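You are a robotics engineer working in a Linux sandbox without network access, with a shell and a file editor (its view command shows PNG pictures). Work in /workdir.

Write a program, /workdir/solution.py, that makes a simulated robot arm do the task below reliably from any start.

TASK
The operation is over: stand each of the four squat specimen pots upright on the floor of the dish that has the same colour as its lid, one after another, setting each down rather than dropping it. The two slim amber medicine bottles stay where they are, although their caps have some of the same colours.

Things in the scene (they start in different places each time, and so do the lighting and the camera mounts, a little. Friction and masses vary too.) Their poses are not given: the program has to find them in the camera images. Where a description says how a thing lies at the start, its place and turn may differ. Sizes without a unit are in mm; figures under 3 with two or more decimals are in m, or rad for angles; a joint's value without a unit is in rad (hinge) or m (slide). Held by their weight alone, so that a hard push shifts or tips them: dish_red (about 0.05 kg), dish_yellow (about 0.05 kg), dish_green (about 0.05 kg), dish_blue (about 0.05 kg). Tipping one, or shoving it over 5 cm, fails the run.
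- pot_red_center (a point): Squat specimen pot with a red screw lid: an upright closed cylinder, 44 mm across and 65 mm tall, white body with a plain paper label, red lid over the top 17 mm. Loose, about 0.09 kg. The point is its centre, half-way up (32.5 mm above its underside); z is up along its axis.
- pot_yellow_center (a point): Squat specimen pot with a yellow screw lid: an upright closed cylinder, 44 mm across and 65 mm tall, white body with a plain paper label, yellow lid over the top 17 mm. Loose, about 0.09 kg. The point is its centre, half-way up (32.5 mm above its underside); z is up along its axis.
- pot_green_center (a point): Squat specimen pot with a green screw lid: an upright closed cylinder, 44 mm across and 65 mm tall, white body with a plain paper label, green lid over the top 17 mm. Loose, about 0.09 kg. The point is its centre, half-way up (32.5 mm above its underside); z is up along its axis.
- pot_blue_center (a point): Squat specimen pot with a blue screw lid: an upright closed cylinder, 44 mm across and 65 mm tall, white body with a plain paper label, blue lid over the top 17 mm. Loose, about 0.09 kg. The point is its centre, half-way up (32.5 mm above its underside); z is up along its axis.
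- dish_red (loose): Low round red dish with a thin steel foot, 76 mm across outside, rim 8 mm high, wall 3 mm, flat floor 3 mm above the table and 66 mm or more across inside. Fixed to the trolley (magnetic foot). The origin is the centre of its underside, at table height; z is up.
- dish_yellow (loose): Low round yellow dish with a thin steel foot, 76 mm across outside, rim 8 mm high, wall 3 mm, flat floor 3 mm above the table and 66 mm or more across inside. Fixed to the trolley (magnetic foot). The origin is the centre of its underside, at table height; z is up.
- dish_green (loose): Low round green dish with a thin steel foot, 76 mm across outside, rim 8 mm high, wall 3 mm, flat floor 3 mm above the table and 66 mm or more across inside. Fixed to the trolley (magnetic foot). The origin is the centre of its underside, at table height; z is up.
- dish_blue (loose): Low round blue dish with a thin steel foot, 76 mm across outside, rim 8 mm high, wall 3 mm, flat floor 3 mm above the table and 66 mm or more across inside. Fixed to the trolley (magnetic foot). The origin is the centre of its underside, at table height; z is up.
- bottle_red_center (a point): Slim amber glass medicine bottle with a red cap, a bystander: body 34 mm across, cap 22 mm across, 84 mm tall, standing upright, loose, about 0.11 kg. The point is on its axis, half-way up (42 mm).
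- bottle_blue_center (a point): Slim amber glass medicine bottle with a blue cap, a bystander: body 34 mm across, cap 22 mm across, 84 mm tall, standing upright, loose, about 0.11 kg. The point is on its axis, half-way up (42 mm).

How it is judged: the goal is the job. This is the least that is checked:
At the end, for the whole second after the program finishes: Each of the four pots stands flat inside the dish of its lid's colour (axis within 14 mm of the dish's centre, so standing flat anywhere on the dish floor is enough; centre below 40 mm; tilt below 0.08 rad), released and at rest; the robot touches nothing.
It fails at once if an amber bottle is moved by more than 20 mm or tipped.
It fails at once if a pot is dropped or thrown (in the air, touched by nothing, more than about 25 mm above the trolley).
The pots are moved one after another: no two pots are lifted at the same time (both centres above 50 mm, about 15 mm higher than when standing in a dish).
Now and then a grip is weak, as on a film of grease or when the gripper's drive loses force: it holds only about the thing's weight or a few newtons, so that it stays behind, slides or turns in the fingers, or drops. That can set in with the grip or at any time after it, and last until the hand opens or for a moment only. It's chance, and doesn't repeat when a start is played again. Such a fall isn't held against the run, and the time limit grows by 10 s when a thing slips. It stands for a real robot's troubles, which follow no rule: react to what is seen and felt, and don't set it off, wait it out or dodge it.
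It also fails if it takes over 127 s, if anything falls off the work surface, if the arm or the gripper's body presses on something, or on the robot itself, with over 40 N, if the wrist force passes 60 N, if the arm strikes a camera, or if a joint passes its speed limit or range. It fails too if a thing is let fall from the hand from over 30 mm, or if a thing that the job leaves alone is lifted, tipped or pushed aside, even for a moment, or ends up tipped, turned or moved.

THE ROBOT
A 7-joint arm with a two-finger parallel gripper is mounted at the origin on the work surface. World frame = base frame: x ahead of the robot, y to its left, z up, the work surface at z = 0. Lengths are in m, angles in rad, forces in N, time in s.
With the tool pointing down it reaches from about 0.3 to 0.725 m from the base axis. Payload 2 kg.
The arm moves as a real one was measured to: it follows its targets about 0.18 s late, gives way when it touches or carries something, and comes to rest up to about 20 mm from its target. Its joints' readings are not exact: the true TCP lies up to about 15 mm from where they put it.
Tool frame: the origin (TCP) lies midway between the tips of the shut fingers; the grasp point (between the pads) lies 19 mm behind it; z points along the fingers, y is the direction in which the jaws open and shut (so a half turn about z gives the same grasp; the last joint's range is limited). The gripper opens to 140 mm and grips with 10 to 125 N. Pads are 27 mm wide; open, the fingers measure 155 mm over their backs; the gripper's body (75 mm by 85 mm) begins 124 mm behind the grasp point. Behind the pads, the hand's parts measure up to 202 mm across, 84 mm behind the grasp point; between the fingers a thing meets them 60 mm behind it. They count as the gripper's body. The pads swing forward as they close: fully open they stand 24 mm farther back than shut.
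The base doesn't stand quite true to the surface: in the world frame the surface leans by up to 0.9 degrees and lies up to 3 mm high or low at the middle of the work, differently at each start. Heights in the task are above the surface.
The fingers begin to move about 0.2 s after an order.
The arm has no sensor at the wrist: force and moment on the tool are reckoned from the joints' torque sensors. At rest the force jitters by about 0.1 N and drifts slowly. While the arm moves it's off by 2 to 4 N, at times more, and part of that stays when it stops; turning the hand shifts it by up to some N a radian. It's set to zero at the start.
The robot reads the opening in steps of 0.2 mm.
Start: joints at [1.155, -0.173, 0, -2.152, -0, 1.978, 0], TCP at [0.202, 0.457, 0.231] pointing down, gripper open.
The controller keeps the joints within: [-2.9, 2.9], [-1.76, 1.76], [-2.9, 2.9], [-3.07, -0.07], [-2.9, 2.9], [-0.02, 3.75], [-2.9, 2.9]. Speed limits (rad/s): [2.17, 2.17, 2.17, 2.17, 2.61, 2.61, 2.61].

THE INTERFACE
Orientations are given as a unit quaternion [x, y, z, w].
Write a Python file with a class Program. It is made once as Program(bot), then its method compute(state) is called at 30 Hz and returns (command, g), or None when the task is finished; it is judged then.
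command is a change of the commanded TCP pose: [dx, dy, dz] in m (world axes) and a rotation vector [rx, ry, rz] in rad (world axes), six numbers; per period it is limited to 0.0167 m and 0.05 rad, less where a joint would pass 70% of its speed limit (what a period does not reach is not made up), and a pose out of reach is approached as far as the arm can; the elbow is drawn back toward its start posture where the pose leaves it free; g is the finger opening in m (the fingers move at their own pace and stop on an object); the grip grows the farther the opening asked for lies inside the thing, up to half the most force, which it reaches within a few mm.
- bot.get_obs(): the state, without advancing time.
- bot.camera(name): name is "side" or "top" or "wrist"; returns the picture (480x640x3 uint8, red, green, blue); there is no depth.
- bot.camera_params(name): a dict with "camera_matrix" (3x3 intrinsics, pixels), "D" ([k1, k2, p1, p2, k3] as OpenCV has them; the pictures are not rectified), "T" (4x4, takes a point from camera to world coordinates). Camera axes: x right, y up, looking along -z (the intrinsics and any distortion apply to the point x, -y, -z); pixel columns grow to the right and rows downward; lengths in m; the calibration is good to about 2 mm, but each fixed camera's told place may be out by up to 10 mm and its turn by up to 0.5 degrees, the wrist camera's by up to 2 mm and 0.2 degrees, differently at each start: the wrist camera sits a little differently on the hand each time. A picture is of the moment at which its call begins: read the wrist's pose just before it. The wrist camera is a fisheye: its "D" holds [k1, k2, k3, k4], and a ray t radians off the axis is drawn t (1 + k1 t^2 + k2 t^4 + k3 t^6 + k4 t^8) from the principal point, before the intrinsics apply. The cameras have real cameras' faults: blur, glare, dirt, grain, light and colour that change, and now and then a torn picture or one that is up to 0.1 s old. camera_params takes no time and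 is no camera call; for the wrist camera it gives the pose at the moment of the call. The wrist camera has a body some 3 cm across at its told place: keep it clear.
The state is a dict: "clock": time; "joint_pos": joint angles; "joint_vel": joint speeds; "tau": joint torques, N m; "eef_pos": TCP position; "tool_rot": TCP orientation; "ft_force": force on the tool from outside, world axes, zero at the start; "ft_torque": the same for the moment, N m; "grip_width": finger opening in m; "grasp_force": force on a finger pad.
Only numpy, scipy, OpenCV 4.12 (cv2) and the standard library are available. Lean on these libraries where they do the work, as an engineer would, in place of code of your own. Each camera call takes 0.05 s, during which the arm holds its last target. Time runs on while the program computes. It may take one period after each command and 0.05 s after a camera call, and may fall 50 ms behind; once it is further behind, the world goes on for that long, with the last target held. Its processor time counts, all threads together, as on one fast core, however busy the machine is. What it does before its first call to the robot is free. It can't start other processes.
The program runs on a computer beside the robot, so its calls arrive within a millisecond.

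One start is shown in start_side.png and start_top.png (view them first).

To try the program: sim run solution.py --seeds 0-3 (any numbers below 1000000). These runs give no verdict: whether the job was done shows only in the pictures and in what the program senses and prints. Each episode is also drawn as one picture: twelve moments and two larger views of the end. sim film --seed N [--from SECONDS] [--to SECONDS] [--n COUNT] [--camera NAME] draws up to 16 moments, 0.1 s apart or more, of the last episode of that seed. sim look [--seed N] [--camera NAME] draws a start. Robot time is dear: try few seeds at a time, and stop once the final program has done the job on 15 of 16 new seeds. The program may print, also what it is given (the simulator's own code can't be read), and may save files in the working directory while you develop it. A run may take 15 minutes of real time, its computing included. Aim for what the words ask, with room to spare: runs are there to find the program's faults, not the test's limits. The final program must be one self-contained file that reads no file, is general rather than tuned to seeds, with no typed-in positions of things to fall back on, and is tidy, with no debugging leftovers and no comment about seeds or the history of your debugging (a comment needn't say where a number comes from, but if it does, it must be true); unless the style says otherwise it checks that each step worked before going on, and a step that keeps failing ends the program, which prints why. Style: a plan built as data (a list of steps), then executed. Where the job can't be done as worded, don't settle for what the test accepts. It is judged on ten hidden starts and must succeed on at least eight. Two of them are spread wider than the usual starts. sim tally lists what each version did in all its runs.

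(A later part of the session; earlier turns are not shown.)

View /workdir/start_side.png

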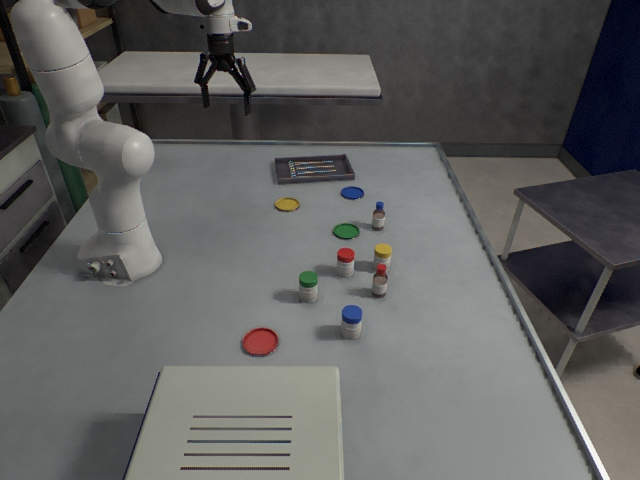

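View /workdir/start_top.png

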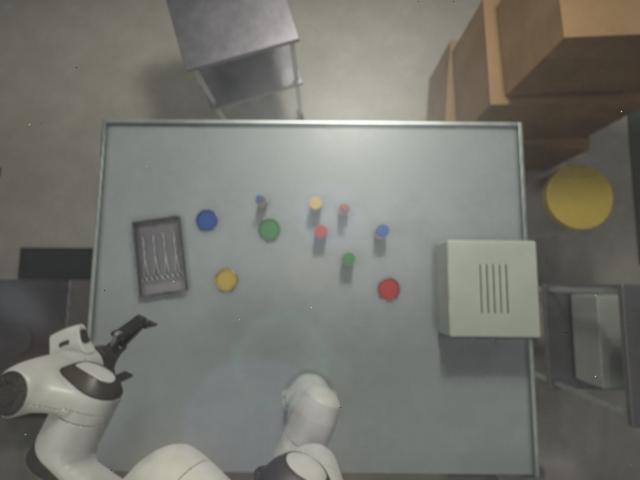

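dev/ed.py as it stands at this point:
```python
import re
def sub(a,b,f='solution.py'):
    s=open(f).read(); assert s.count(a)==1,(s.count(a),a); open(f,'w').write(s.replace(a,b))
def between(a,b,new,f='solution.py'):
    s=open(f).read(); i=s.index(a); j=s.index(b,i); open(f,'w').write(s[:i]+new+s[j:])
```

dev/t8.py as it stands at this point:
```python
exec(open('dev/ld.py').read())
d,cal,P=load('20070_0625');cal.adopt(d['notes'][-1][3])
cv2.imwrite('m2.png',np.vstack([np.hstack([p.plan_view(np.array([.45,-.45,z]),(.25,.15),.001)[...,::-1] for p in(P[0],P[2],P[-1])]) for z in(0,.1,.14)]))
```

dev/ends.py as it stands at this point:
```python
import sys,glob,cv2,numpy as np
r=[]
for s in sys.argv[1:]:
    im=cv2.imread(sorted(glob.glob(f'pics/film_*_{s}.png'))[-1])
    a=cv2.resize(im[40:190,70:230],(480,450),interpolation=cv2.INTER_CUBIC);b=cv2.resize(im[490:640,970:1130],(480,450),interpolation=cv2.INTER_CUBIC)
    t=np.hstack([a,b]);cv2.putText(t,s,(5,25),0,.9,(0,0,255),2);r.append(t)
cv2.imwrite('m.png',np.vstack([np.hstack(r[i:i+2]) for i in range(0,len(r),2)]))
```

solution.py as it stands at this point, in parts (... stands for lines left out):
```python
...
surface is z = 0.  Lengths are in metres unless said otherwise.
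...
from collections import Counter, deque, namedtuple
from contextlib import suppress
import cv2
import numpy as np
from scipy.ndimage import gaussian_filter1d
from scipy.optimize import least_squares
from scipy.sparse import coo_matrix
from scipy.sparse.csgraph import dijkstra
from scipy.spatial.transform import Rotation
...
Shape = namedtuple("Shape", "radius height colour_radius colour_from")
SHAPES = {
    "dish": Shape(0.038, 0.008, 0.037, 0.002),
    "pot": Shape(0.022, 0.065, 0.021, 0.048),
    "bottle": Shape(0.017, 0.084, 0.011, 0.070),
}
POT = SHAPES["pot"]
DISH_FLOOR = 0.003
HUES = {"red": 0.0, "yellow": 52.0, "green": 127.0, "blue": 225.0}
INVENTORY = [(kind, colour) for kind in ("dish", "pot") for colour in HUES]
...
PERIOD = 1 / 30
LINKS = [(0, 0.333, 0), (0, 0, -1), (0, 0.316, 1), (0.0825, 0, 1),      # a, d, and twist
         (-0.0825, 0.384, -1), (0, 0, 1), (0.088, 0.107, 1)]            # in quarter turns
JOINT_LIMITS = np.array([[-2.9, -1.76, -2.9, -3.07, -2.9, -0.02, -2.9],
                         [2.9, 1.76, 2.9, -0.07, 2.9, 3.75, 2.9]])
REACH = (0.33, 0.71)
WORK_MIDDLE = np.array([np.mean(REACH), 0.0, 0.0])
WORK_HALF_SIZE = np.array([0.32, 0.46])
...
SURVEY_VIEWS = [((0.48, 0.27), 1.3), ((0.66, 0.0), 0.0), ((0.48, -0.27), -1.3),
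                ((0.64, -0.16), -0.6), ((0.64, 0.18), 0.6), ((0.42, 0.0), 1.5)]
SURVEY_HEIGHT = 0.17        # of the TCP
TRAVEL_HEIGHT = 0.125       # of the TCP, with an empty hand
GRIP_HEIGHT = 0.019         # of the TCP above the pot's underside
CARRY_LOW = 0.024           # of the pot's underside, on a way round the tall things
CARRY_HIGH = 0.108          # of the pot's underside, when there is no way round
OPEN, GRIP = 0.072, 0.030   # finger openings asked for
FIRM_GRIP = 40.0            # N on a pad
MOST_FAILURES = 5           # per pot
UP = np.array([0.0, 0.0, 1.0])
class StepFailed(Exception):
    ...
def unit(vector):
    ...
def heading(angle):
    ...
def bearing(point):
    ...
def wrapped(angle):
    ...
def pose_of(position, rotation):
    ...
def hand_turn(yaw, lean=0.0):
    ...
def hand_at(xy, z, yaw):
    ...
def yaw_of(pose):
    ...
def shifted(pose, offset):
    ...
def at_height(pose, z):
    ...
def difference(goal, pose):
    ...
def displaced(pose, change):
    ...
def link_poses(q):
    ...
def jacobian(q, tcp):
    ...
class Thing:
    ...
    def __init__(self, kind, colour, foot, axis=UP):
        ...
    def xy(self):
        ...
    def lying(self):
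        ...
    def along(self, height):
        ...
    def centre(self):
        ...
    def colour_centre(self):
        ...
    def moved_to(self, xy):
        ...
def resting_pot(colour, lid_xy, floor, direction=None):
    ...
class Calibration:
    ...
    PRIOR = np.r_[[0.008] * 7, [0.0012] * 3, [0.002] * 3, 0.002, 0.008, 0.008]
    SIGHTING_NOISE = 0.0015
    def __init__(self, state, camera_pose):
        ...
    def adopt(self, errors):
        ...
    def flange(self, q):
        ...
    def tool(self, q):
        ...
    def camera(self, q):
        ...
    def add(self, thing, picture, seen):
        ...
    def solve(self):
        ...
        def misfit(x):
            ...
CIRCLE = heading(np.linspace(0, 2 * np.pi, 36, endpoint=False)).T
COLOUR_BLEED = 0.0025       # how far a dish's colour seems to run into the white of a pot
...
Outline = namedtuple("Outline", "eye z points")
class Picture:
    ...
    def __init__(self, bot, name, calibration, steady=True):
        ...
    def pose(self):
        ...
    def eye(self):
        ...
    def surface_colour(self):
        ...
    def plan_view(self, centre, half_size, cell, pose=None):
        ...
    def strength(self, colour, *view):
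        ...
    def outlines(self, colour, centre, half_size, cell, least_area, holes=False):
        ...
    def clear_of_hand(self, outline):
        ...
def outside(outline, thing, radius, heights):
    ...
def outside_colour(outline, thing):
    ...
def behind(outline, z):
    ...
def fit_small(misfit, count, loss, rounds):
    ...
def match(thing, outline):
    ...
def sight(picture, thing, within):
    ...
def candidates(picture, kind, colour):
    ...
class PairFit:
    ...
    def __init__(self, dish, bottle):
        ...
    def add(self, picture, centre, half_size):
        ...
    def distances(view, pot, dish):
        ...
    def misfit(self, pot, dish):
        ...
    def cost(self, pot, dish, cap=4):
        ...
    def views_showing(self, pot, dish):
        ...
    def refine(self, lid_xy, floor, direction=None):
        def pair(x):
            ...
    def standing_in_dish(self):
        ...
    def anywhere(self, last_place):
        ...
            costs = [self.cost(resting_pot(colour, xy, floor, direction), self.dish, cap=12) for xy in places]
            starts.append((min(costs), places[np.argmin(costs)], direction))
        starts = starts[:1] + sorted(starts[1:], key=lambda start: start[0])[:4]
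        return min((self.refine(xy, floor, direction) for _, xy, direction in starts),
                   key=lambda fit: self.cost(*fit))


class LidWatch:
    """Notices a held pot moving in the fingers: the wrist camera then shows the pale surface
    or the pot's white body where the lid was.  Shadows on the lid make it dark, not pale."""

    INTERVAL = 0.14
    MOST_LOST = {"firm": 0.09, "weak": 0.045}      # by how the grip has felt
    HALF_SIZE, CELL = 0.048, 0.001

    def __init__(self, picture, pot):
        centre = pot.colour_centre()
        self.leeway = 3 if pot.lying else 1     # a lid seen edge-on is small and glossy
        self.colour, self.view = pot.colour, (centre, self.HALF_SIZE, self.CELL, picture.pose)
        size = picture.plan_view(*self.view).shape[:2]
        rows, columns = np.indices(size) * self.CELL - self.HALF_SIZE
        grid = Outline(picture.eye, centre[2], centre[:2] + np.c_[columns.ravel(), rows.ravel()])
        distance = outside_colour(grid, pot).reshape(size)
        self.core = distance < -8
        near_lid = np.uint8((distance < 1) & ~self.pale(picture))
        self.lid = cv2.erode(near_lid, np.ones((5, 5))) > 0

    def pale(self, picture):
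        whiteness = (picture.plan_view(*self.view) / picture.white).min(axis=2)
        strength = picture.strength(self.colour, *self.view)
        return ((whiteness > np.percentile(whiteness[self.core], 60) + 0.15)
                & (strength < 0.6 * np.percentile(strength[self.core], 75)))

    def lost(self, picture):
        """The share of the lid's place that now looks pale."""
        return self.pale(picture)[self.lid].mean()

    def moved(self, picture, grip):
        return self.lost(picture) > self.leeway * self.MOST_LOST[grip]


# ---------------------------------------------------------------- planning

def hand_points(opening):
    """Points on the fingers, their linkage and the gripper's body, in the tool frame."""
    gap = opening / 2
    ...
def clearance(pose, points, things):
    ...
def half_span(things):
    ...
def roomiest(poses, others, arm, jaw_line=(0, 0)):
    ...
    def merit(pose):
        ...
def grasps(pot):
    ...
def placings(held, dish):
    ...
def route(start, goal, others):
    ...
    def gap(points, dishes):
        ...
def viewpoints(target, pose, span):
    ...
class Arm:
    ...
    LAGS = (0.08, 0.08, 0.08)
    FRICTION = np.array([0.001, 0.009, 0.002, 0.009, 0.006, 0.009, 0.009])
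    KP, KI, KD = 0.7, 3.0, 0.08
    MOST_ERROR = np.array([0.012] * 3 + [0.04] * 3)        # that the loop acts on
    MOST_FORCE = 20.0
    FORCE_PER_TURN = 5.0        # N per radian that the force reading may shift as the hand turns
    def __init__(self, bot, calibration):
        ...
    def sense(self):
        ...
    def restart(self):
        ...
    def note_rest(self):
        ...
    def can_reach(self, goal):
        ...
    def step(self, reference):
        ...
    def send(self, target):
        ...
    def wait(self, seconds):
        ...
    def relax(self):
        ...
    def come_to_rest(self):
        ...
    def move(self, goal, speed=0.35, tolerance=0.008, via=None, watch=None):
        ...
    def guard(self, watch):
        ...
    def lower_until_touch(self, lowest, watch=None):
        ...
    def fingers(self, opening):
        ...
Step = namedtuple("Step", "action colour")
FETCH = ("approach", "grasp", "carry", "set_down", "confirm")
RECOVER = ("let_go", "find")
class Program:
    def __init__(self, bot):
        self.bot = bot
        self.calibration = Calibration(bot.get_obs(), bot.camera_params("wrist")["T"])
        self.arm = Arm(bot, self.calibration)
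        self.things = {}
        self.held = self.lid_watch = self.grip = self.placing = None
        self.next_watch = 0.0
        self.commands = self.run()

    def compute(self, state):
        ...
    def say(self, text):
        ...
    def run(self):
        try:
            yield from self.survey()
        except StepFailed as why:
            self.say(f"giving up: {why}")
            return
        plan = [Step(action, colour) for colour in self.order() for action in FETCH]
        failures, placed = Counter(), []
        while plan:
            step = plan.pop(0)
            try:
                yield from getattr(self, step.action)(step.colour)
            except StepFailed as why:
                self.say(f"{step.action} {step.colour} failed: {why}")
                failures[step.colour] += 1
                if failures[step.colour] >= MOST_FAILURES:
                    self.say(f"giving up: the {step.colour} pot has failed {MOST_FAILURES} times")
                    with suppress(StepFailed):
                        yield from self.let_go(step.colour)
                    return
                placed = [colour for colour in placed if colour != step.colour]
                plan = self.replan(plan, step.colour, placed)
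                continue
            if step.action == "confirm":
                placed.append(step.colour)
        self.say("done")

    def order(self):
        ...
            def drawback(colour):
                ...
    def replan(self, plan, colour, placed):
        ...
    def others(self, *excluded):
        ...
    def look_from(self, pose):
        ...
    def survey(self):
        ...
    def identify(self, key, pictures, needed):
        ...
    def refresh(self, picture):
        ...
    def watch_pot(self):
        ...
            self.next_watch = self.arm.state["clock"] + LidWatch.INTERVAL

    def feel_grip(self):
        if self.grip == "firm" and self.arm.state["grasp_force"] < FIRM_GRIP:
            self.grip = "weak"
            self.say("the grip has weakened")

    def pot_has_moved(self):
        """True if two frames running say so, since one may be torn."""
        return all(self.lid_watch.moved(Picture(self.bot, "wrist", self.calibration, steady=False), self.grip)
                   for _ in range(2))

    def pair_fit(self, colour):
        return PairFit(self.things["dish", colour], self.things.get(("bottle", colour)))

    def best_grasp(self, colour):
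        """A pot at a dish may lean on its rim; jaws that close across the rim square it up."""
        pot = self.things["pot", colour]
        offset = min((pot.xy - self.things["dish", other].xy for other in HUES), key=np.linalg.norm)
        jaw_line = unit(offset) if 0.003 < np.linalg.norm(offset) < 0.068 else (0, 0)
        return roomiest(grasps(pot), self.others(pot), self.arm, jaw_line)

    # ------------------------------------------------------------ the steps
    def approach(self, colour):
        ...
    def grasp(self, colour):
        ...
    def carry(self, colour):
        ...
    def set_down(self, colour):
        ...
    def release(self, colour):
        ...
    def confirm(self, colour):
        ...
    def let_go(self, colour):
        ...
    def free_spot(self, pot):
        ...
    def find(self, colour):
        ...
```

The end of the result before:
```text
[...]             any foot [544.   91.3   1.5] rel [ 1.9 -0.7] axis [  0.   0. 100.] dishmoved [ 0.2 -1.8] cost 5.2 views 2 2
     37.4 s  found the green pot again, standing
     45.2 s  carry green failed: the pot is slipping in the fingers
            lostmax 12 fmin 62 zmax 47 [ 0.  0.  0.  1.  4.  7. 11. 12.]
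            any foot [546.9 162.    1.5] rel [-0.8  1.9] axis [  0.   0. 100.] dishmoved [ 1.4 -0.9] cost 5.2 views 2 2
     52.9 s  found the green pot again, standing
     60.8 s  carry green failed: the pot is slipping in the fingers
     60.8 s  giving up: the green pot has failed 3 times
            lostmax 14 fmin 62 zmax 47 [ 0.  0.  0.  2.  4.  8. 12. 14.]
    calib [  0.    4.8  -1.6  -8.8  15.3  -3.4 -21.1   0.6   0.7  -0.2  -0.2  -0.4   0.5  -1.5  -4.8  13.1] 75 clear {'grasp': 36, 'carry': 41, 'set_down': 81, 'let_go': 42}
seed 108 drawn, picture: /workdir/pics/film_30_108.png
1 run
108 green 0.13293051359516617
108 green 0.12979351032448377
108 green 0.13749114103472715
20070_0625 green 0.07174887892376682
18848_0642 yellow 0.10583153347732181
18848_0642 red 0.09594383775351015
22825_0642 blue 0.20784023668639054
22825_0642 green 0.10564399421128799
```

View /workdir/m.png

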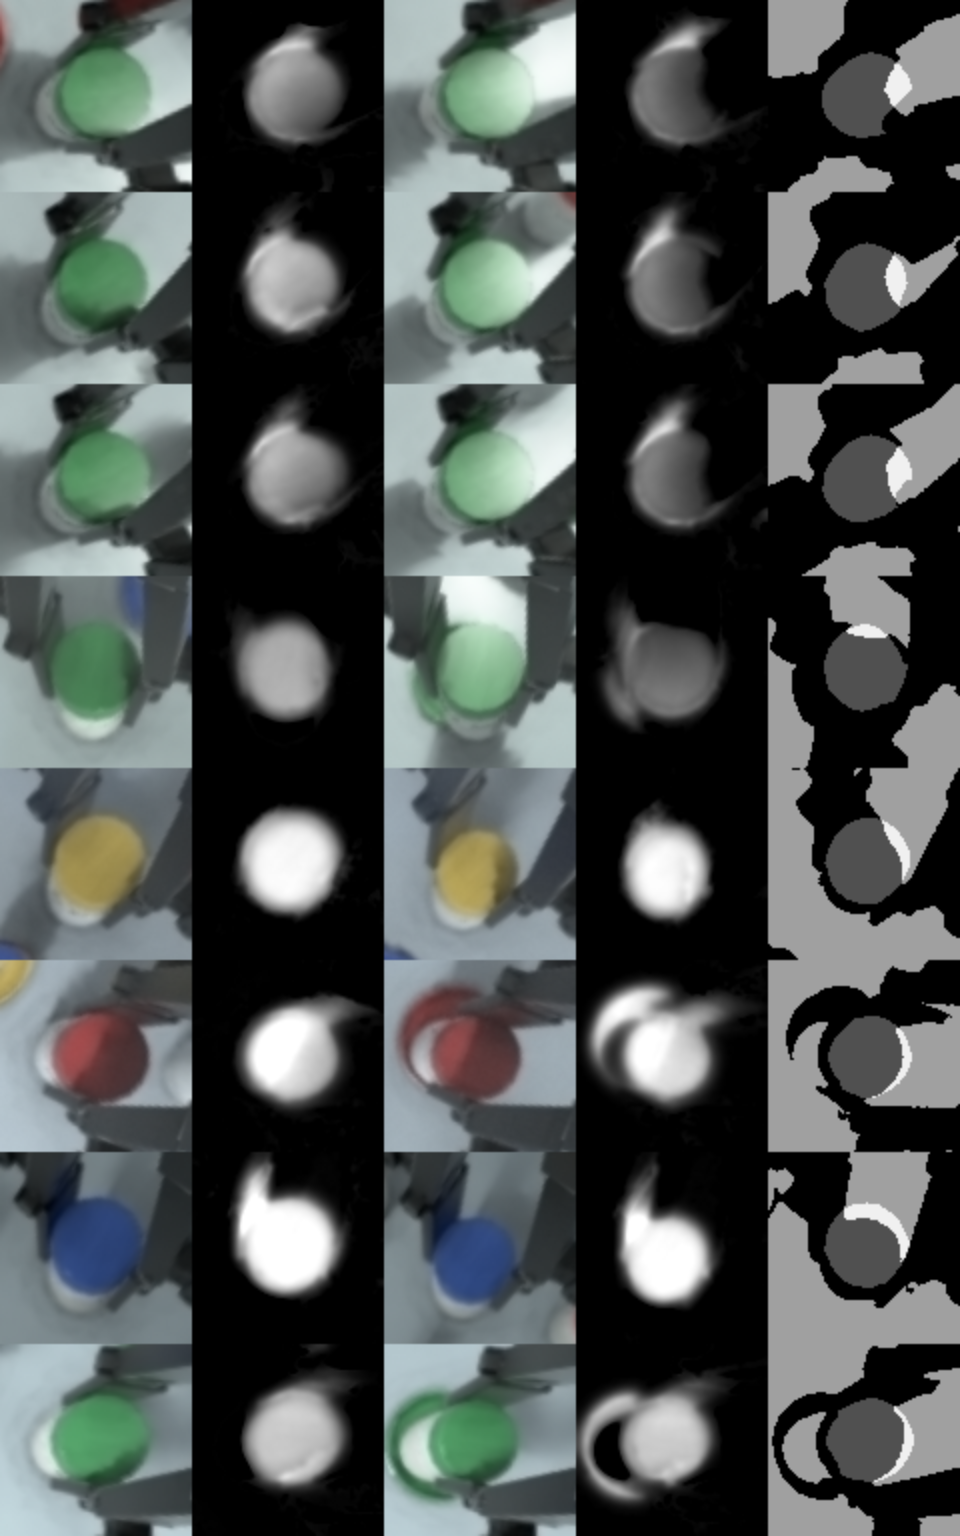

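```bash
cd /workdir; cat > dev/t10.py <<'E'
__name__='x';exec(open('dev/t5.py').read())
import glob
def mk(k,frac,s):
  def pale(self,picture):
    wh=(picture.plan_view(*self.view)/picture.white).min(axis=2);st=picture.strength(self.colour,*self.view)
    lid=np.percentile(wh[self.core],60);near=cv2.dilate(cv2.blur(wh,(3,3)),np.ones((k,k)))
    return (wh>lid+np.maximum(.15,frac*(near-lid)))&(st<s*np.percentile(st[self.core],75))
  return pale
V=[(3,0,.6),(15,.6,.6),(21,.6,.6),(21,.7,.6),(21,.8,.6),(21,.7,.45)]
for i in ['108','20070_0625','18848_0642','22825_0642','shadow','15741_0625','93494_0625','93212_0637','11374_0637']:
  for ref,pot,F in frames(i):
    w=LidWatch(ref,pot);o=[]
    if max([w.lost(p) for p in F]+[0])<.015: continue
    for v in V:
        f=mk(*v);L=[f(w,p)[w.lid].mean() for p in F];o.append(100*max(L))
    print(i,pot.colour,np.array(o))
E
python3 dev/t10.py
```

```text
108 green [13.3  9.   3.6  0.6  0.   0.6]
108 green [13.   7.4  5.   2.1  0.7  0.4]
108 green [13.7  8.2  4.7  1.3  0.   1.3]
20070_0625 green [7.2 1.9 0.1 0.  0.  0. ]
20070_0625 green [2.1 1.8 1.2 0.3 0.  0.1]
20070_0625 red [1.7 0.1 0.1 0.  0.  0. ]
18848_0642 yellow [10.6  6.9  6.8  5.3  3.7  5.3]
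18848_0642 red [9.6 4.7 4.7 4.1 2.3 4.1]
22825_0642 blue [20.8 14.5 11.8  8.9  5.8  8.9]
22825_0642 green [10.6  6.1  4.   2.5  1.6  2.5]
15741_0625 green [2.9 0.  0.  0.  0.  0. ]
93212_0637 green [43.8 42.1 41.9 40.2 37.5 40.2]
93212_0637 blue [3.2 0.  0.  0.  0.  0. ]
11374_0637 red [29.9 29.1 29.  28.8 28.3 27.5]
11374_0637 blue [2.3 0.2 0.2 0.  0.  0. ]
```

```bash
cd /workdir; python3 - <<'E'
s=open('dev/t10.py').read()
a=s.index('def mk');b=s.index('for i in [')
s=s[:a]+'''def mk(th,gain,s):
  def pale(self,picture):
    wh=(picture.plan_view(*self.view)/picture.white).min(axis=2);st=picture.strength(self.colour,*self.view)
    A=np.stack([*np.indices(wh.shape),np.ones(wh.shape)],-1);pl=A@np.linalg.lstsq(A[self.core],wh[self.core],rcond=None)[0]
    lid=np.percentile(wh[self.core],60)
    return (wh>lid+gain*np.maximum(0,pl-lid)+th)&(st<s*np.percentile(st[self.core],75))
  return pale
V=[(.15,0,.6),(.15,1,.6),(.12,1,.6),(.15,1.5,.6),(.15,2,.6),(.12,1.5,.6)]
'''+s[b:]
open('dev/t10.py','w').write(s)
E
python3 dev/t10.py
```

```text
108 green [13.3  0.   0.   0.   0.   0. ]
108 green [13.  0.  0.  0.  0.  0.]
108 green [13.7  0.   0.   0.   0.   0. ]
20070_0625 green [7.2 0.1 0.4 0.1 0.1 0.4]
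20070_0625 green [2.1 0.1 0.4 0.1 0.1 0.4]
20070_0625 red [1.7 1.2 2.4 1.1 1.  2.2]
18848_0642 yellow [10.6 10.4 12.  10.4 10.4 11.8]
18848_0642 red [ 9.6  9.5 10.1  9.4  9.4 10.1]
22825_0642 blue [20.8 10.7 17.9  5.   4.2  9.5]
22825_0642 green [10.9 10.9 12.7 10.9 10.9 12.7]
15741_0625 green [2.9 0.4 0.4 0.4 0.4 0.4]
93212_0637 green [43.8 25.9 27.9 23.  22.3 24.7]
93212_0637 blue [3.2 0.  0.  0.  0.  0. ]
11374_0637 red [29.9  8.6 11.5  3.   0.4  4.4]
11374_0637 blue [2.3 1.  1.7 0.  0.  0.2]
```

```bash
cd /workdir; cat > dev/e7.py <<'E'
from ed import *
between('class LidWatch','# ------','''class LidWatch:
    """Notices a held pot moving in the fingers: the wrist camera then shows the pale surface
    or the pot's white body where the lid was.  A shadow makes the lid dark, not pale, and
    glare pales it by a smooth slope, which is allowed for."""

    INTERVAL = 0.14
    HALF_SIZE, CELL = 0.048, 0.001

    def __init__(self, picture, pot):
        centre = pot.colour_centre()
        self.colour, self.view = pot.colour, (centre, self.HALF_SIZE, self.CELL, picture.pose)
        size = picture.plan_view(*self.view).shape[:2]
        rows, columns = np.indices(size) * self.CELL - self.HALF_SIZE
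        grid = Outline(picture.eye, centre[2], centre[:2] + np.c_[columns.ravel(), rows.ravel()])
        distance = outside_colour(grid, pot).reshape(size)
        self.core, self.slopes = distance < -8, np.dstack([rows, columns, np.ones(size)])
        near_lid = np.uint8((distance < 1) & ~self.pale(picture))
        self.lid = cv2.erode(near_lid, np.ones((5, 5))) > 0

    def pale(self, picture):
        whiteness = (picture.plan_view(*self.view) / picture.white).min(axis=2)
        strength = picture.strength(self.colour, *self.view)
        level = np.percentile(strength[self.core], 75)
        coloured = self.core & (strength >= 0.75 * level)
        glare = self.slopes @ np.linalg.lstsq(self.slopes[coloured], whiteness[coloured], rcond=None)[0]
        return (whiteness > np.maximum(glare, np.median(whiteness[coloured])) + 0.15) & (strength < 0.6 * level)

    def lost(self, picture):
        """The share of the lid's place that now looks pale."""
        return self.pale(picture)[self.lid].mean()


''')
between('    def pot_has_moved','    def pair_fit','''    def pot_has_moved(self):
        """True if two frames running say so, since one may be torn.  More must be seen while
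        the grip feels firm, still more on a retry, and more of a lid seen edge-on."""
        colour = self.held.colour
        limit = 0.045 if self.grip == "weak" else 0.08 + 0.04 * self.failures[colour]
        if self.things["pot", colour].lying:
            limit += 0.25
        return all(self.lid_watch.lost(Picture(self.bot, "wrist", self.calibration, steady=False)) > limit
                   for _ in range(2))

''')
sub('''        self.things = {}
''','''        self.things, self.failures = {}, Counter()
''')
sub('failures, placed = Counter(), []','placed = []')
sub('                failures[step.colour] += 1','                self.failures[step.colour] += 1')
sub('if failures[step.colour] >=','if self.failures[step.colour] >=')
E
PYTHONPATH=dev python3 dev/e7.py; cat > dev/t11.py <<'E'
__name__='x';exec(open('dev/t5.py').read())
import glob
for f in sorted(glob.glob('dev/run_*_0[67]*.pkl'))+['dev/run_shadow.pkl']:
  i=f[8:-4]
  print(i,[(pot.colour,round(100*max([w.lost(p) for p in F]+[0]))) for ref,pot,F in frames(i) for w in [LidWatch(ref,pot)]])
E
python3 dev/t11.py
```

```text
11374_0637 [('red', 29), ('green', 0), ('blue', 1), ('yellow', 0)]
133_0632 [('red', 45), ('red', 0), ('red', 0)]
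133_0637 [('red', 19), ('yellow', 0), ('green', 0), ('blue', 0)]
15721_0625 [('green', 0), ('yellow', 0), ('red', 0), ('blue', 0)]
15741_0625 [('red', 0), ('green', 1), ('yellow', 0), ('blue', 0)]
18848_0642 [('yellow', 11), ('yellow', 2), ('red', 9), ('red', 0), ('green', 0), ('blue', 0)]
20070_0625 [('green', 0), ('green', 0), ('yellow', 0), ('red', 1), ('blue', 0)]
22825_0642 [('blue', 19), ('blue', 0), ('green', 11), ('green', 0), ('yellow', 0), ('red', 0)]
8732_0632 [('blue', 0), ('blue', 0), ('yellow', 0), ('green', 0), ('red', 0)]
89654_0702 [('blue', 0), ('green', 4), ('green', 3), ('green', 4)]
93212_0637 [('green', 72), ('blue', 1), ('yellow', 0), ('red', 0)]
93494_0625 [('blue', 0), ('red', 0), ('green', 0), ('yellow', 0)]
shadow [('green', 0), ('green', 0), ('green', 0), ('green', 0), ('green', 0)]
```

```bash
cd /workdir; cat > dev/e8.py <<'E'
from ed import *
between('    def pot_has_moved','        return all(self.lid_watch','''    def pot_has_moved(self):
        """True if two frames running say so, since one may be torn.  More must be seen while
        the grip feels firm, and still more on a retry."""
        colour = self.held.colour
        if self.things["pot", colour].lying:    # its lid is seen edge-on, too glossy to judge by
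            return False
        limit = 0.045 if self.grip == "weak" else 0.08 + 0.04 * self.failures[colour]
''')
E
PYTHONPATH=dev python3 dev/e8.py; awk 'length>120{print FILENAME": "FNR}' solution.py; md5sum solution.py; sim run solution.py --seeds 108,200-204 | grep -v drawn
```

```text
5f9e65e36ee37be58ed8fb34b8f3d210  solution.py
seed 108: ran (81.06 s, 0.38 s of it while the program computed)
  peaks (forces smoothed over 0.04 s; joint_speed as a share of its limit): {'wrist_N': 10.22, 'joint_speed': 0.47}
  printed:
     22.3 s  the blue pot stands in its dish, 3 mm from the centre
     30.0 s  carry green failed: the pot is slipping in the fingers
     37.5 s  found the green pot again, standing
     52.4 s  the green pot stands in its dish, 2 mm from the centre
     57.2 s  the grip has weakened
     66.2 s  the red pot stands in its dish, 0 mm from the centre
     71.7 s  the grip has weakened
     79.8 s  the yellow pot stands in its dish, 1 mm from the centre
     79.8 s  done
seed 200: ran (64.02 s, 0.2 s of it while the program computed)
  peaks (forces smoothed over 0.04 s; joint_speed as a share of its limit): {'wrist_N': 11.02, 'joint_speed': 0.39}
  printed:
     20.6 s  the red pot stands in its dish, 2 mm from the centre
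     34.1 s  the green pot stands in its dish, 7 mm from the centre
     40.1 s  the grip has weakened
     48.0 s  the yellow pot stands in its dish, 1 mm from the centre
     62.7 s  the blue pot stands in its dish, 2 mm from the centre
     62.7 s  done
seed 201: ran (72.16 s, 0.33 s of it while the program computed)
  peaks (forces smoothed over 0.04 s; joint_speed as a share of its limit): {'wrist_N': 7.62, 'joint_speed': 0.44}
  printed:
     28.9 s  the green pot stands in its dish, 3 mm from the centre
     35.8 s  the grip has weakened
     44.4 s  the yellow pot stands in its dish, 3 mm from the centre
     58.5 s  the red pot stands in its dish, 2 mm from the centre
     70.9 s  the blue pot stands in its dish, 2 mm from the centre
     70.9 s  done
seed 202: ran (69.58 s, 0.26 s of it while the program computed)
  peaks (forces smoothed over 0.04 s; joint_speed as a share of its limit): {'wrist_N': 6.77, 'joint_speed': 0.39}
  printed:
     26.3 s  the green pot stands in its dish, 1 mm from the centre
     39.7 s  the yellow pot stands in its dish, 1 mm from the centre
     54.5 s  the red pot stands in its dish, 2 mm from the centre
     68.3 s  the blue pot stands in its dish, 1 mm from the centre
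     68.3 s  done
seed 203: ran (72.65 s, 0.25 s of it while the program computed)
  peaks (forces smoothed over 0.04 s; joint_speed as a share of its limit): {'wrist_N': 9.3, 'joint_speed': 0.46}
  printed:
     26.4 s  the yellow pot stands in its dish, 1 mm from the centre
     40.0 s  the blue pot stands in its dish, 3 mm from the centre
     57.6 s  the green pot stands in its dish, 2 mm from the centre
     71.3 s  the red pot stands in its dish, 3 mm from the centre
     71.3 s  done
seed 204: ran (65.58 s, 0.25 s of it while the program computed)
  peaks (forces smoothed over 0.04 s; joint_speed as a share of its limit): {'wrist_N': 9.51, 'joint_speed': 0.45}
  printed:
     20.6 s  the red pot stands in its dish, 2 mm from the centre
     34.2 s  the green pot stands in its dish, 4 mm from the centre
     52.2 s  the blue pot stands in its dish, 2 mm from the centre
     64.3 s  the yellow pot stands in its dish, 3 mm from the centre
     64.3 s  done
6 run
```

```bash
cd /workdir; sim run solution.py --seeds 205-210 | grep -v drawn
```

```text
seed 205: ran (66.28 s, 0.22 s of it while the program computed)
  peaks (forces smoothed over 0.04 s; joint_speed as a share of its limit): {'wrist_N': 8.68, 'joint_speed': 0.45}
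  printed:
     20.6 s  the green pot stands in its dish, 5 mm from the centre
     36.9 s  the blue pot stands in its dish, 1 mm from the centre
     50.2 s  the red pot stands in its dish, 1 mm from the centre
     55.0 s  the grip has weakened
     65.0 s  the yellow pot stands in its dish, 2 mm from the centre
     65.0 s  done
seed 206: ran (80.82 s, 0.32 s of it while the program computed)
  peaks (forces smoothed over 0.04 s; joint_speed as a share of its limit): {'wrist_N': 10.27, 'joint_speed': 0.4}
  printed:
     18.5 s  the grip has weakened
     31.0 s  the red pot stands in its dish, 2 mm from the centre
     46.5 s  the blue pot stands in its dish, 3 mm from the centre
     53.1 s  the grip has weakened
     61.9 s  the green pot stands in its dish, 1 mm from the centre
     79.5 s  the yellow pot stands in its dish, 2 mm from the centre
     79.5 s  done
seed 207: ran (72.05 s, 0.23 s of it while the program computed)
  peaks (forces smoothed over 0.04 s; joint_speed as a share of its limit): {'wrist_N': 7.29, 'joint_speed': 0.41}
  printed:
     15.2 s  the grip has weakened
     28.2 s  the red pot stands in its dish, 3 mm from the centre
     43.4 s  the yellow pot stands in its dish, 2 mm from the centre
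     55.7 s  the green pot stands in its dish, 3 mm from the centre
     70.8 s  the blue pot stands in its dish, 1 mm from the centre
     70.8 s  done
seed 208: ran (83.71 s, 0.42 s of it while the program computed)
  peaks (forces smoothed over 0.04 s; joint_speed as a share of its limit): {'wrist_N': 8.94, 'joint_speed': 0.28}
  printed:
     31.1 s  the blue pot stands in its dish, 3 mm from the centre
     46.7 s  the yellow pot stands in its dish, 6 mm from the centre
     63.3 s  the green pot stands in its dish, 4 mm from the centre
     82.4 s  the red pot stands in its dish, 5 mm from the centre
     82.4 s  done
seed 209: ran (79.52 s, 0.33 s of it while the program computed)
  peaks (forces smoothed over 0.04 s; joint_speed as a share of its limit): {'wrist_N': 8.88, 'joint_speed': 0.36}
  printed:
     16.0 s  the grip has weakened
     25.1 s  the yellow pot stands in its dish, 2 mm from the centre
     42.7 s  the red pot stands in its dish, 1 mm from the centre
     56.7 s  the blue pot stands in its dish, 2 mm from the centre
     67.0 s  the grip has weakened
     78.2 s  the green pot stands in its dish, 2 mm from the centre
     78.2 s  done
seed 210: ran (75.26 s, 0.39 s of it while the program computed)
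  peaks (forces smoothed over 0.04 s; joint_speed as a share of its limit): {'wrist_N': 8.86, 'joint_speed': 0.36}
  printed:
     32.9 s  the red pot stands in its dish, 2 mm from the centre
     44.7 s  the blue pot stands in its dish, 7 mm from the centre
     58.8 s  the yellow pot stands in its dish, 1 mm from the centre
     74.0 s  the green pot stands in its dish, 5 mm from the centre
     74.0 s  done
6 run
```

```bash
cd /workdir; sim run solution.py --seeds 211-215 | grep -v drawn; md5sum solution.py; sim tally | tail -25; python3 - <<'E'
import glob,cv2,numpy as np
for n,ss in enumerate([range(200,208),range(208,216)]):
    r=[]
    for s in ss:
        im=cv2.imread(sorted(glob.glob(f'pics/film_*_{s}.png'))[-1]);f=lambda x:cv2.resize(x,(320,300),interpolation=cv2.INTER_CUBIC)
        t=np.hstack([f(im[40:190,70:230]),f(im[490:640,970:1130]),f(im[800:1025,780:1020])]);cv2.putText(t,str(s),(5,25),0,.9,(0,0,255),2);r.append(t)
    cv2.imwrite(['m.png','m2.png'][n],np.vstack([np.hstack(r[i:i+2]) for i in range(0,8,2)]))
E
```

View /workdir/m.png

View /workdir/m2.png

```text
seed 211: ran (68.05 s, 0.23 s of it while the program computed)
  peaks (forces smoothed over 0.04 s; joint_speed as a share of its limit): {'wrist_N': 8.97, 'joint_speed': 0.44}
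  printed:
     20.9 s  the red pot stands in its dish, 1 mm from the centre
     34.8 s  the blue pot stands in its dish, 2 mm from the centre
     50.4 s  the green pot stands in its dish, 1 mm from the centre
     66.8 s  the yellow pot stands in its dish, 2 mm from the centre
     66.8 s  done
seed 212: ran (92.75 s, 0.42 s of it while the program computed)
  peaks (forces smoothed over 0.04 s; joint_speed as a share of its limit): {'wrist_N': 7.42, 'joint_speed': 0.39}
  printed:
     14.4 s  the grip has weakened
     15.3 s  carry green failed: the pot is slipping in the fingers
     25.7 s  found the green pot again, standing
     32.8 s  the grip has weakened
     40.1 s  the green pot stands in its dish, 2 mm from the centre
     54.0 s  the yellow pot stands in its dish, 4 mm from the centre
     72.8 s  the blue pot stands in its dish, 3 mm from the centre
     91.5 s  the red pot stands in its dish, 2 mm from the centre
     91.5 s  done
seed 213: ran (73.26 s, 0.31 s of it while the program computed)
  peaks (forces smoothed over 0.04 s; joint_speed as a share of its limit): {'wrist_N': 7.28, 'joint_speed': 0.49}
  printed:
     15.3 s  the grip has weakened
     29.1 s  the green pot stands in its dish, 3 mm from the centre
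     42.7 s  the red pot stands in its dish, 3 mm from the centre
     57.9 s  the yellow pot stands in its dish, 2 mm from the centre
     72.0 s  the blue pot stands in its dish, 0 mm from the centre
     72.0 s  done
seed 214: ran (79.02 s, 0.78 s of it while the program computed)
  peaks (forces smoothed over 0.04 s; joint_speed as a share of its limit): {'wrist_N': 10.07, 'joint_speed': 0.42}
  printed:
     27.1 s  the green pot stands in its dish, 4 mm from the centre
     32.6 s  the grip has weakened
     44.5 s  the red pot stands in its dish, 2 mm from the centre
     62.3 s  the yellow pot stands in its dish, 1 mm from the centre
     77.7 s  the blue pot stands in its dish, 3 mm from the centre
     77.7 s  done
seed 215: ran (108.82 s, 0.59 s of it while the program computed)
  peaks (forces smoothed over 0.04 s; joint_speed as a share of its limit): {'wrist_N': 8.77, 'joint_speed': 0.42}
  printed:
     13.3 s  the grip has weakened
     20.1 s  the yellow pot stands in its dish, 4 mm from the centre
     28.1 s  the grip has weakened
     31.4 s  carry green failed: the pot is slipping in the fingers
     37.9 s  found the green pot again, standing
     42.6 s  grasp green failed: the fingers closed to 49 mm
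     48.8 s  found the green pot again, standing
     63.0 s  confirm green failed: the pot is not seen standing well inside its dish
     66.7 s  found the green pot again, standing
     80.7 s  the green pot stands in its dish, 2 mm from the centre
     93.7 s  the red pot stands in its dish, 2 mm from the centre
    107.5 s  the blue pot stands in its dish, 3 mm from the centre
    107.5 s  done
5 run
5f9e65e36ee37be58ed8fb34b8f3d210  solution.py
version 1, probe.py: 1 runs, on seeds 1; peak wrist force 1 N, highest fall 0 mm
version 2, dev_run.py: 2 runs, on seeds 0-1; peak wrist force 37 N, highest fall 0 mm
version 3, dev_run.py: 3 runs, on seeds 0-2; peak wrist force 18 N, highest fall 1 mm
version 4, dev_run.py: 1 runs, on seeds 3; peak wrist force 2 N, highest fall 0 mm
version 5, dev_run.py: 1 runs, on seeds 3; peak wrist force 2 N, highest fall 0 mm
version 6, dev_run.py: 4 runs, on seeds 0,2-4; peak wrist force 10 N, highest fall 0 mm
version 7, dev_run.py: 2 runs, on seeds 5-6; peak wrist force 10 N, highest fall 1 mm
version 8, dev_run.py: 3 runs, on seeds 5,7-8; peak wrist force 8 N, highest fall 0 mm
version 9, dev_run.py: 2 runs, on seeds 9-10; peak wrist force 10 N, highest fall 8 mm
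version 10, solution.py: 10 runs, on seeds 100-109; peak wrist force 10 N, highest fall 0 mm
version 11, dev_run.py: 1 runs, on seeds 108; peak wrist force 10 N, highest fall 0 mm
version 12, solution.py as it stands: 17 runs, on seeds 108,200-215; peak wrist force 11 N, highest fall 0 mm
```

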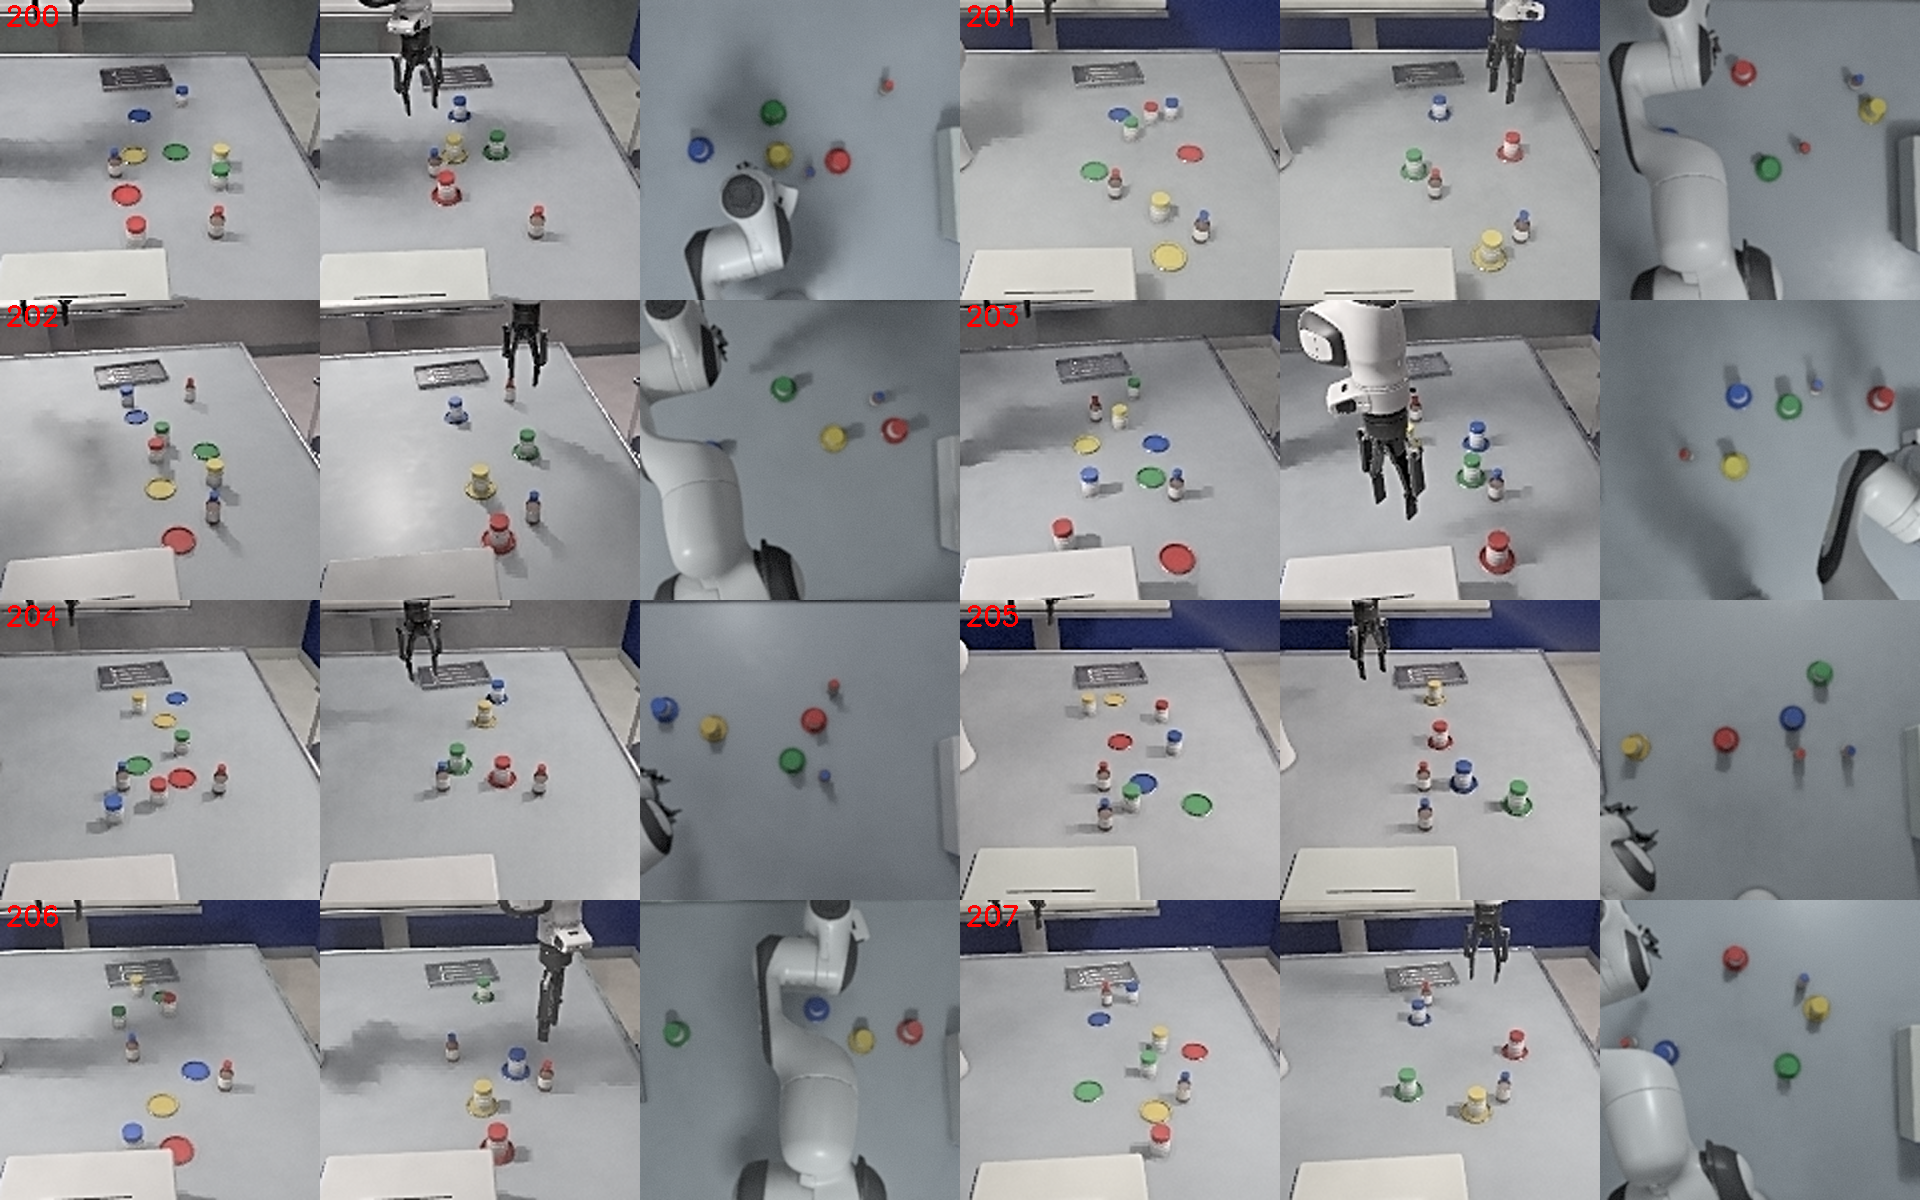

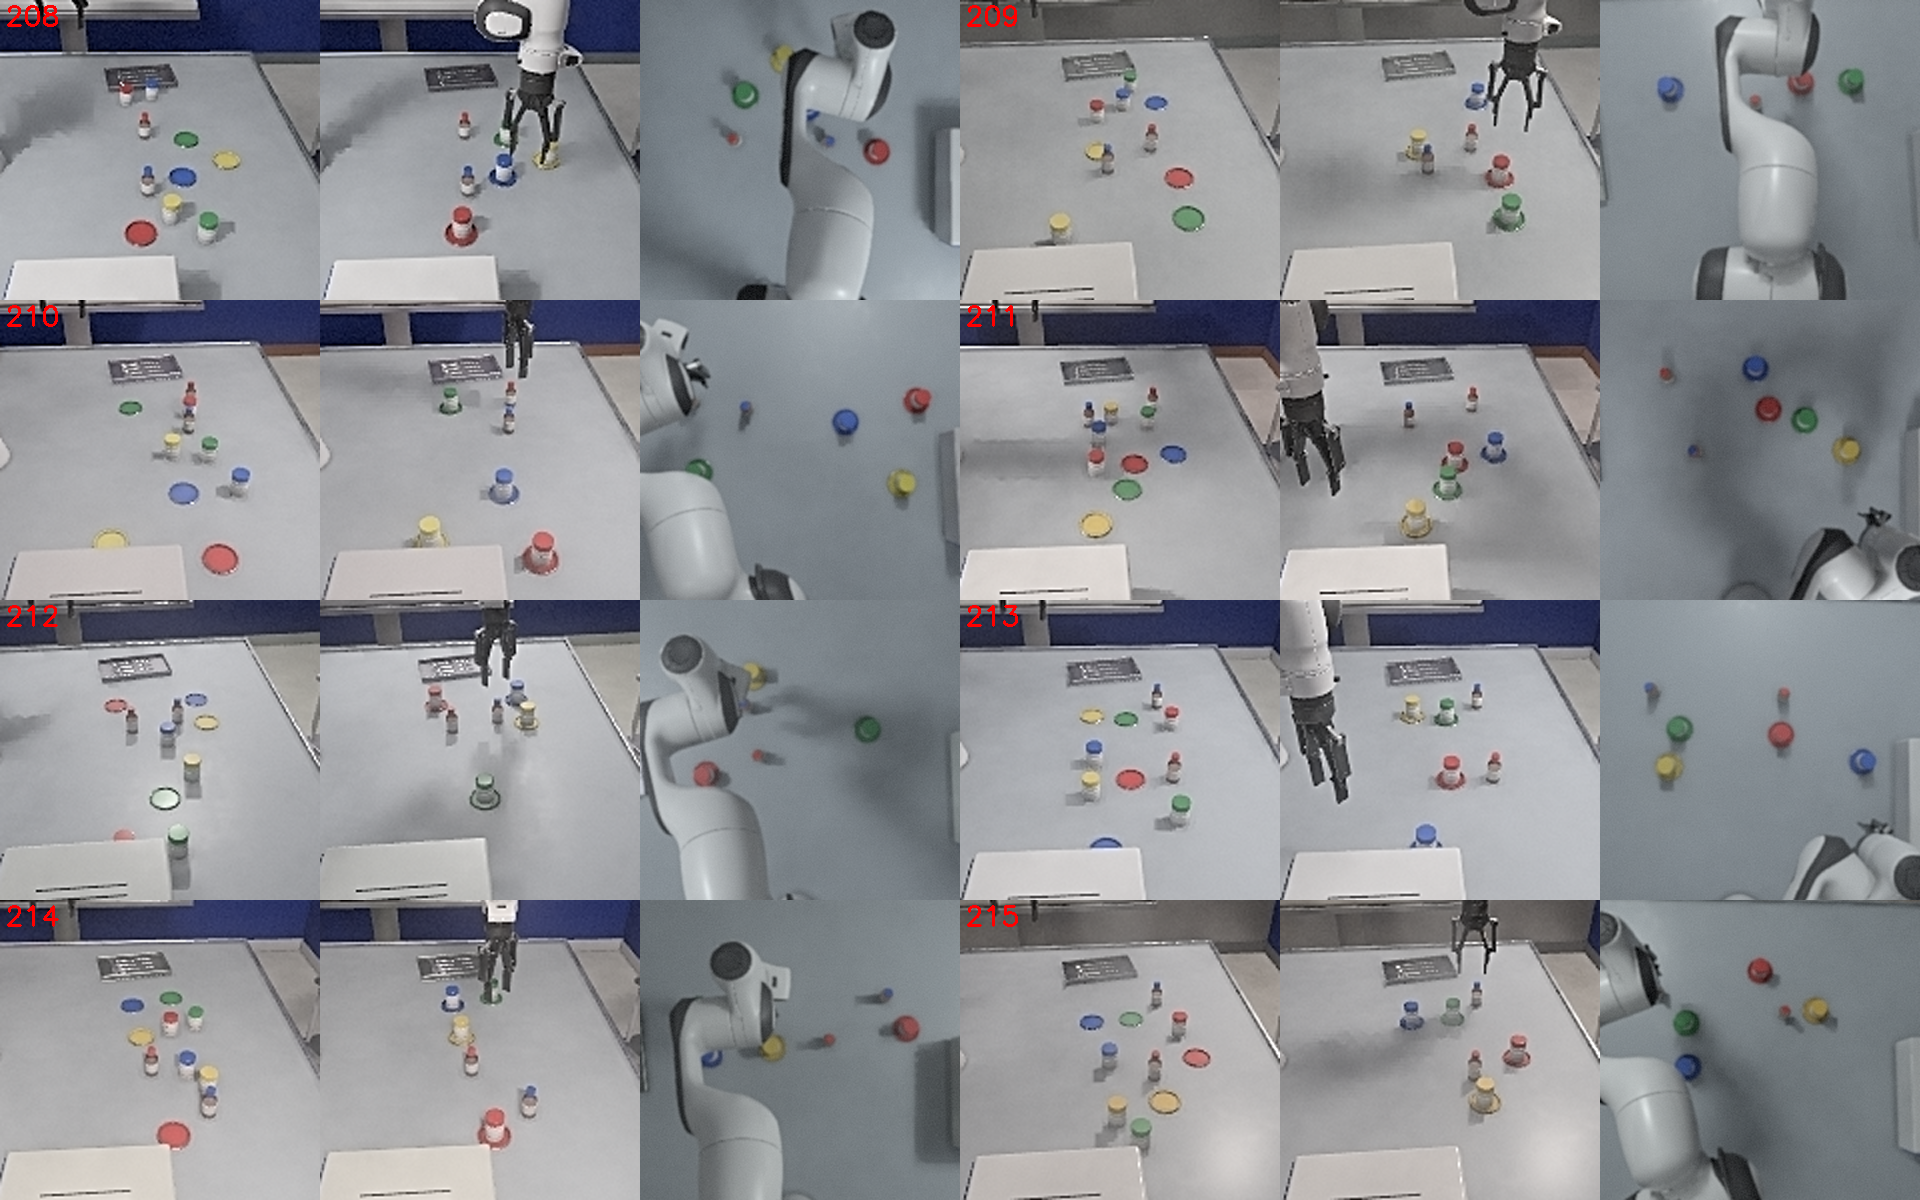

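```bash
cd /workdir; sim film --seed 215 --from 30 --to 64 --n 16 --camera wrist; rm -rf probe.py dev_run.py m.png m2.png __pycache__; ls -t pics | head -1; grep -n -i "seed\|debug\|open(" solution.py; md5sum solution.py
```

```text
picture: /workdir/pics/part_1_215.png
part_1_215.png
5f9e65e36ee37be58ed8fb34b8f3d210  solution.py
```

View /workdir/pics/part_1_215.png

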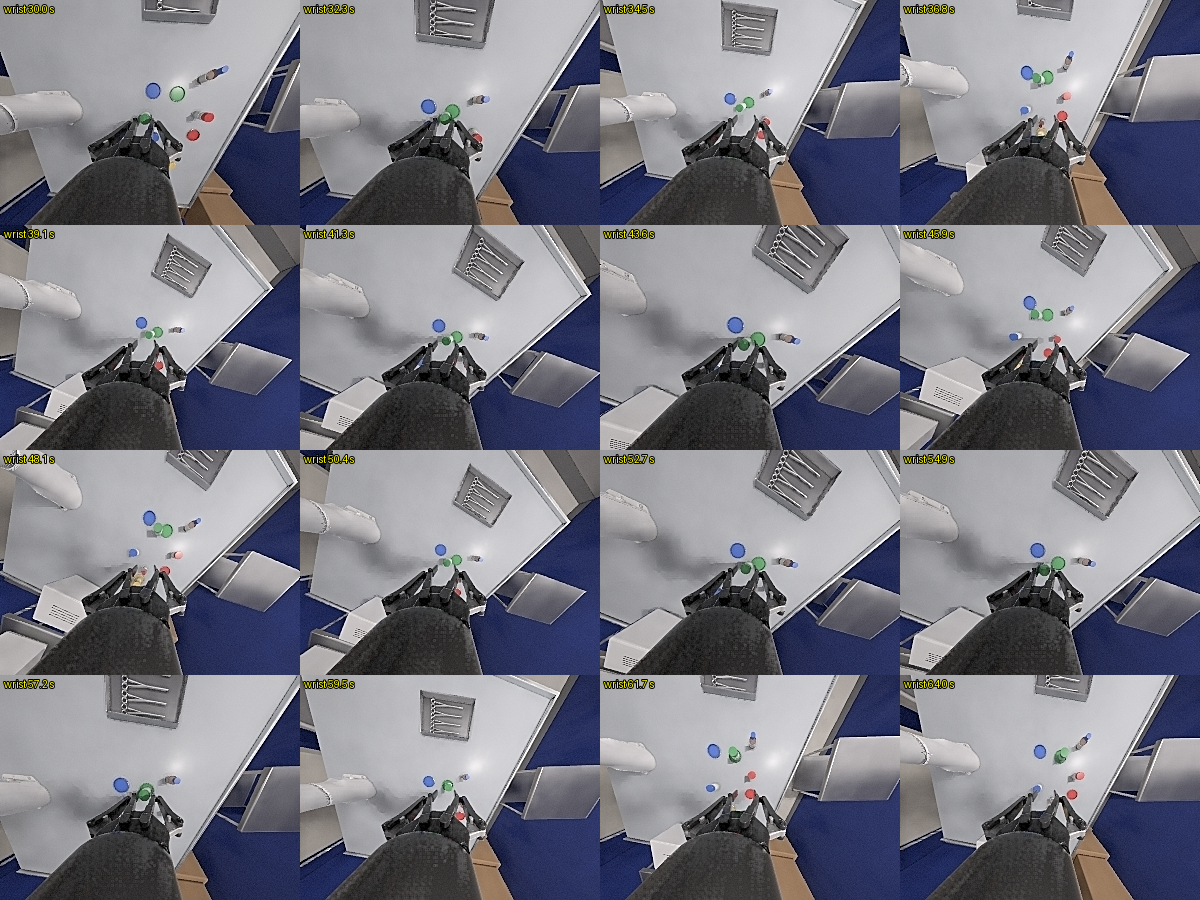

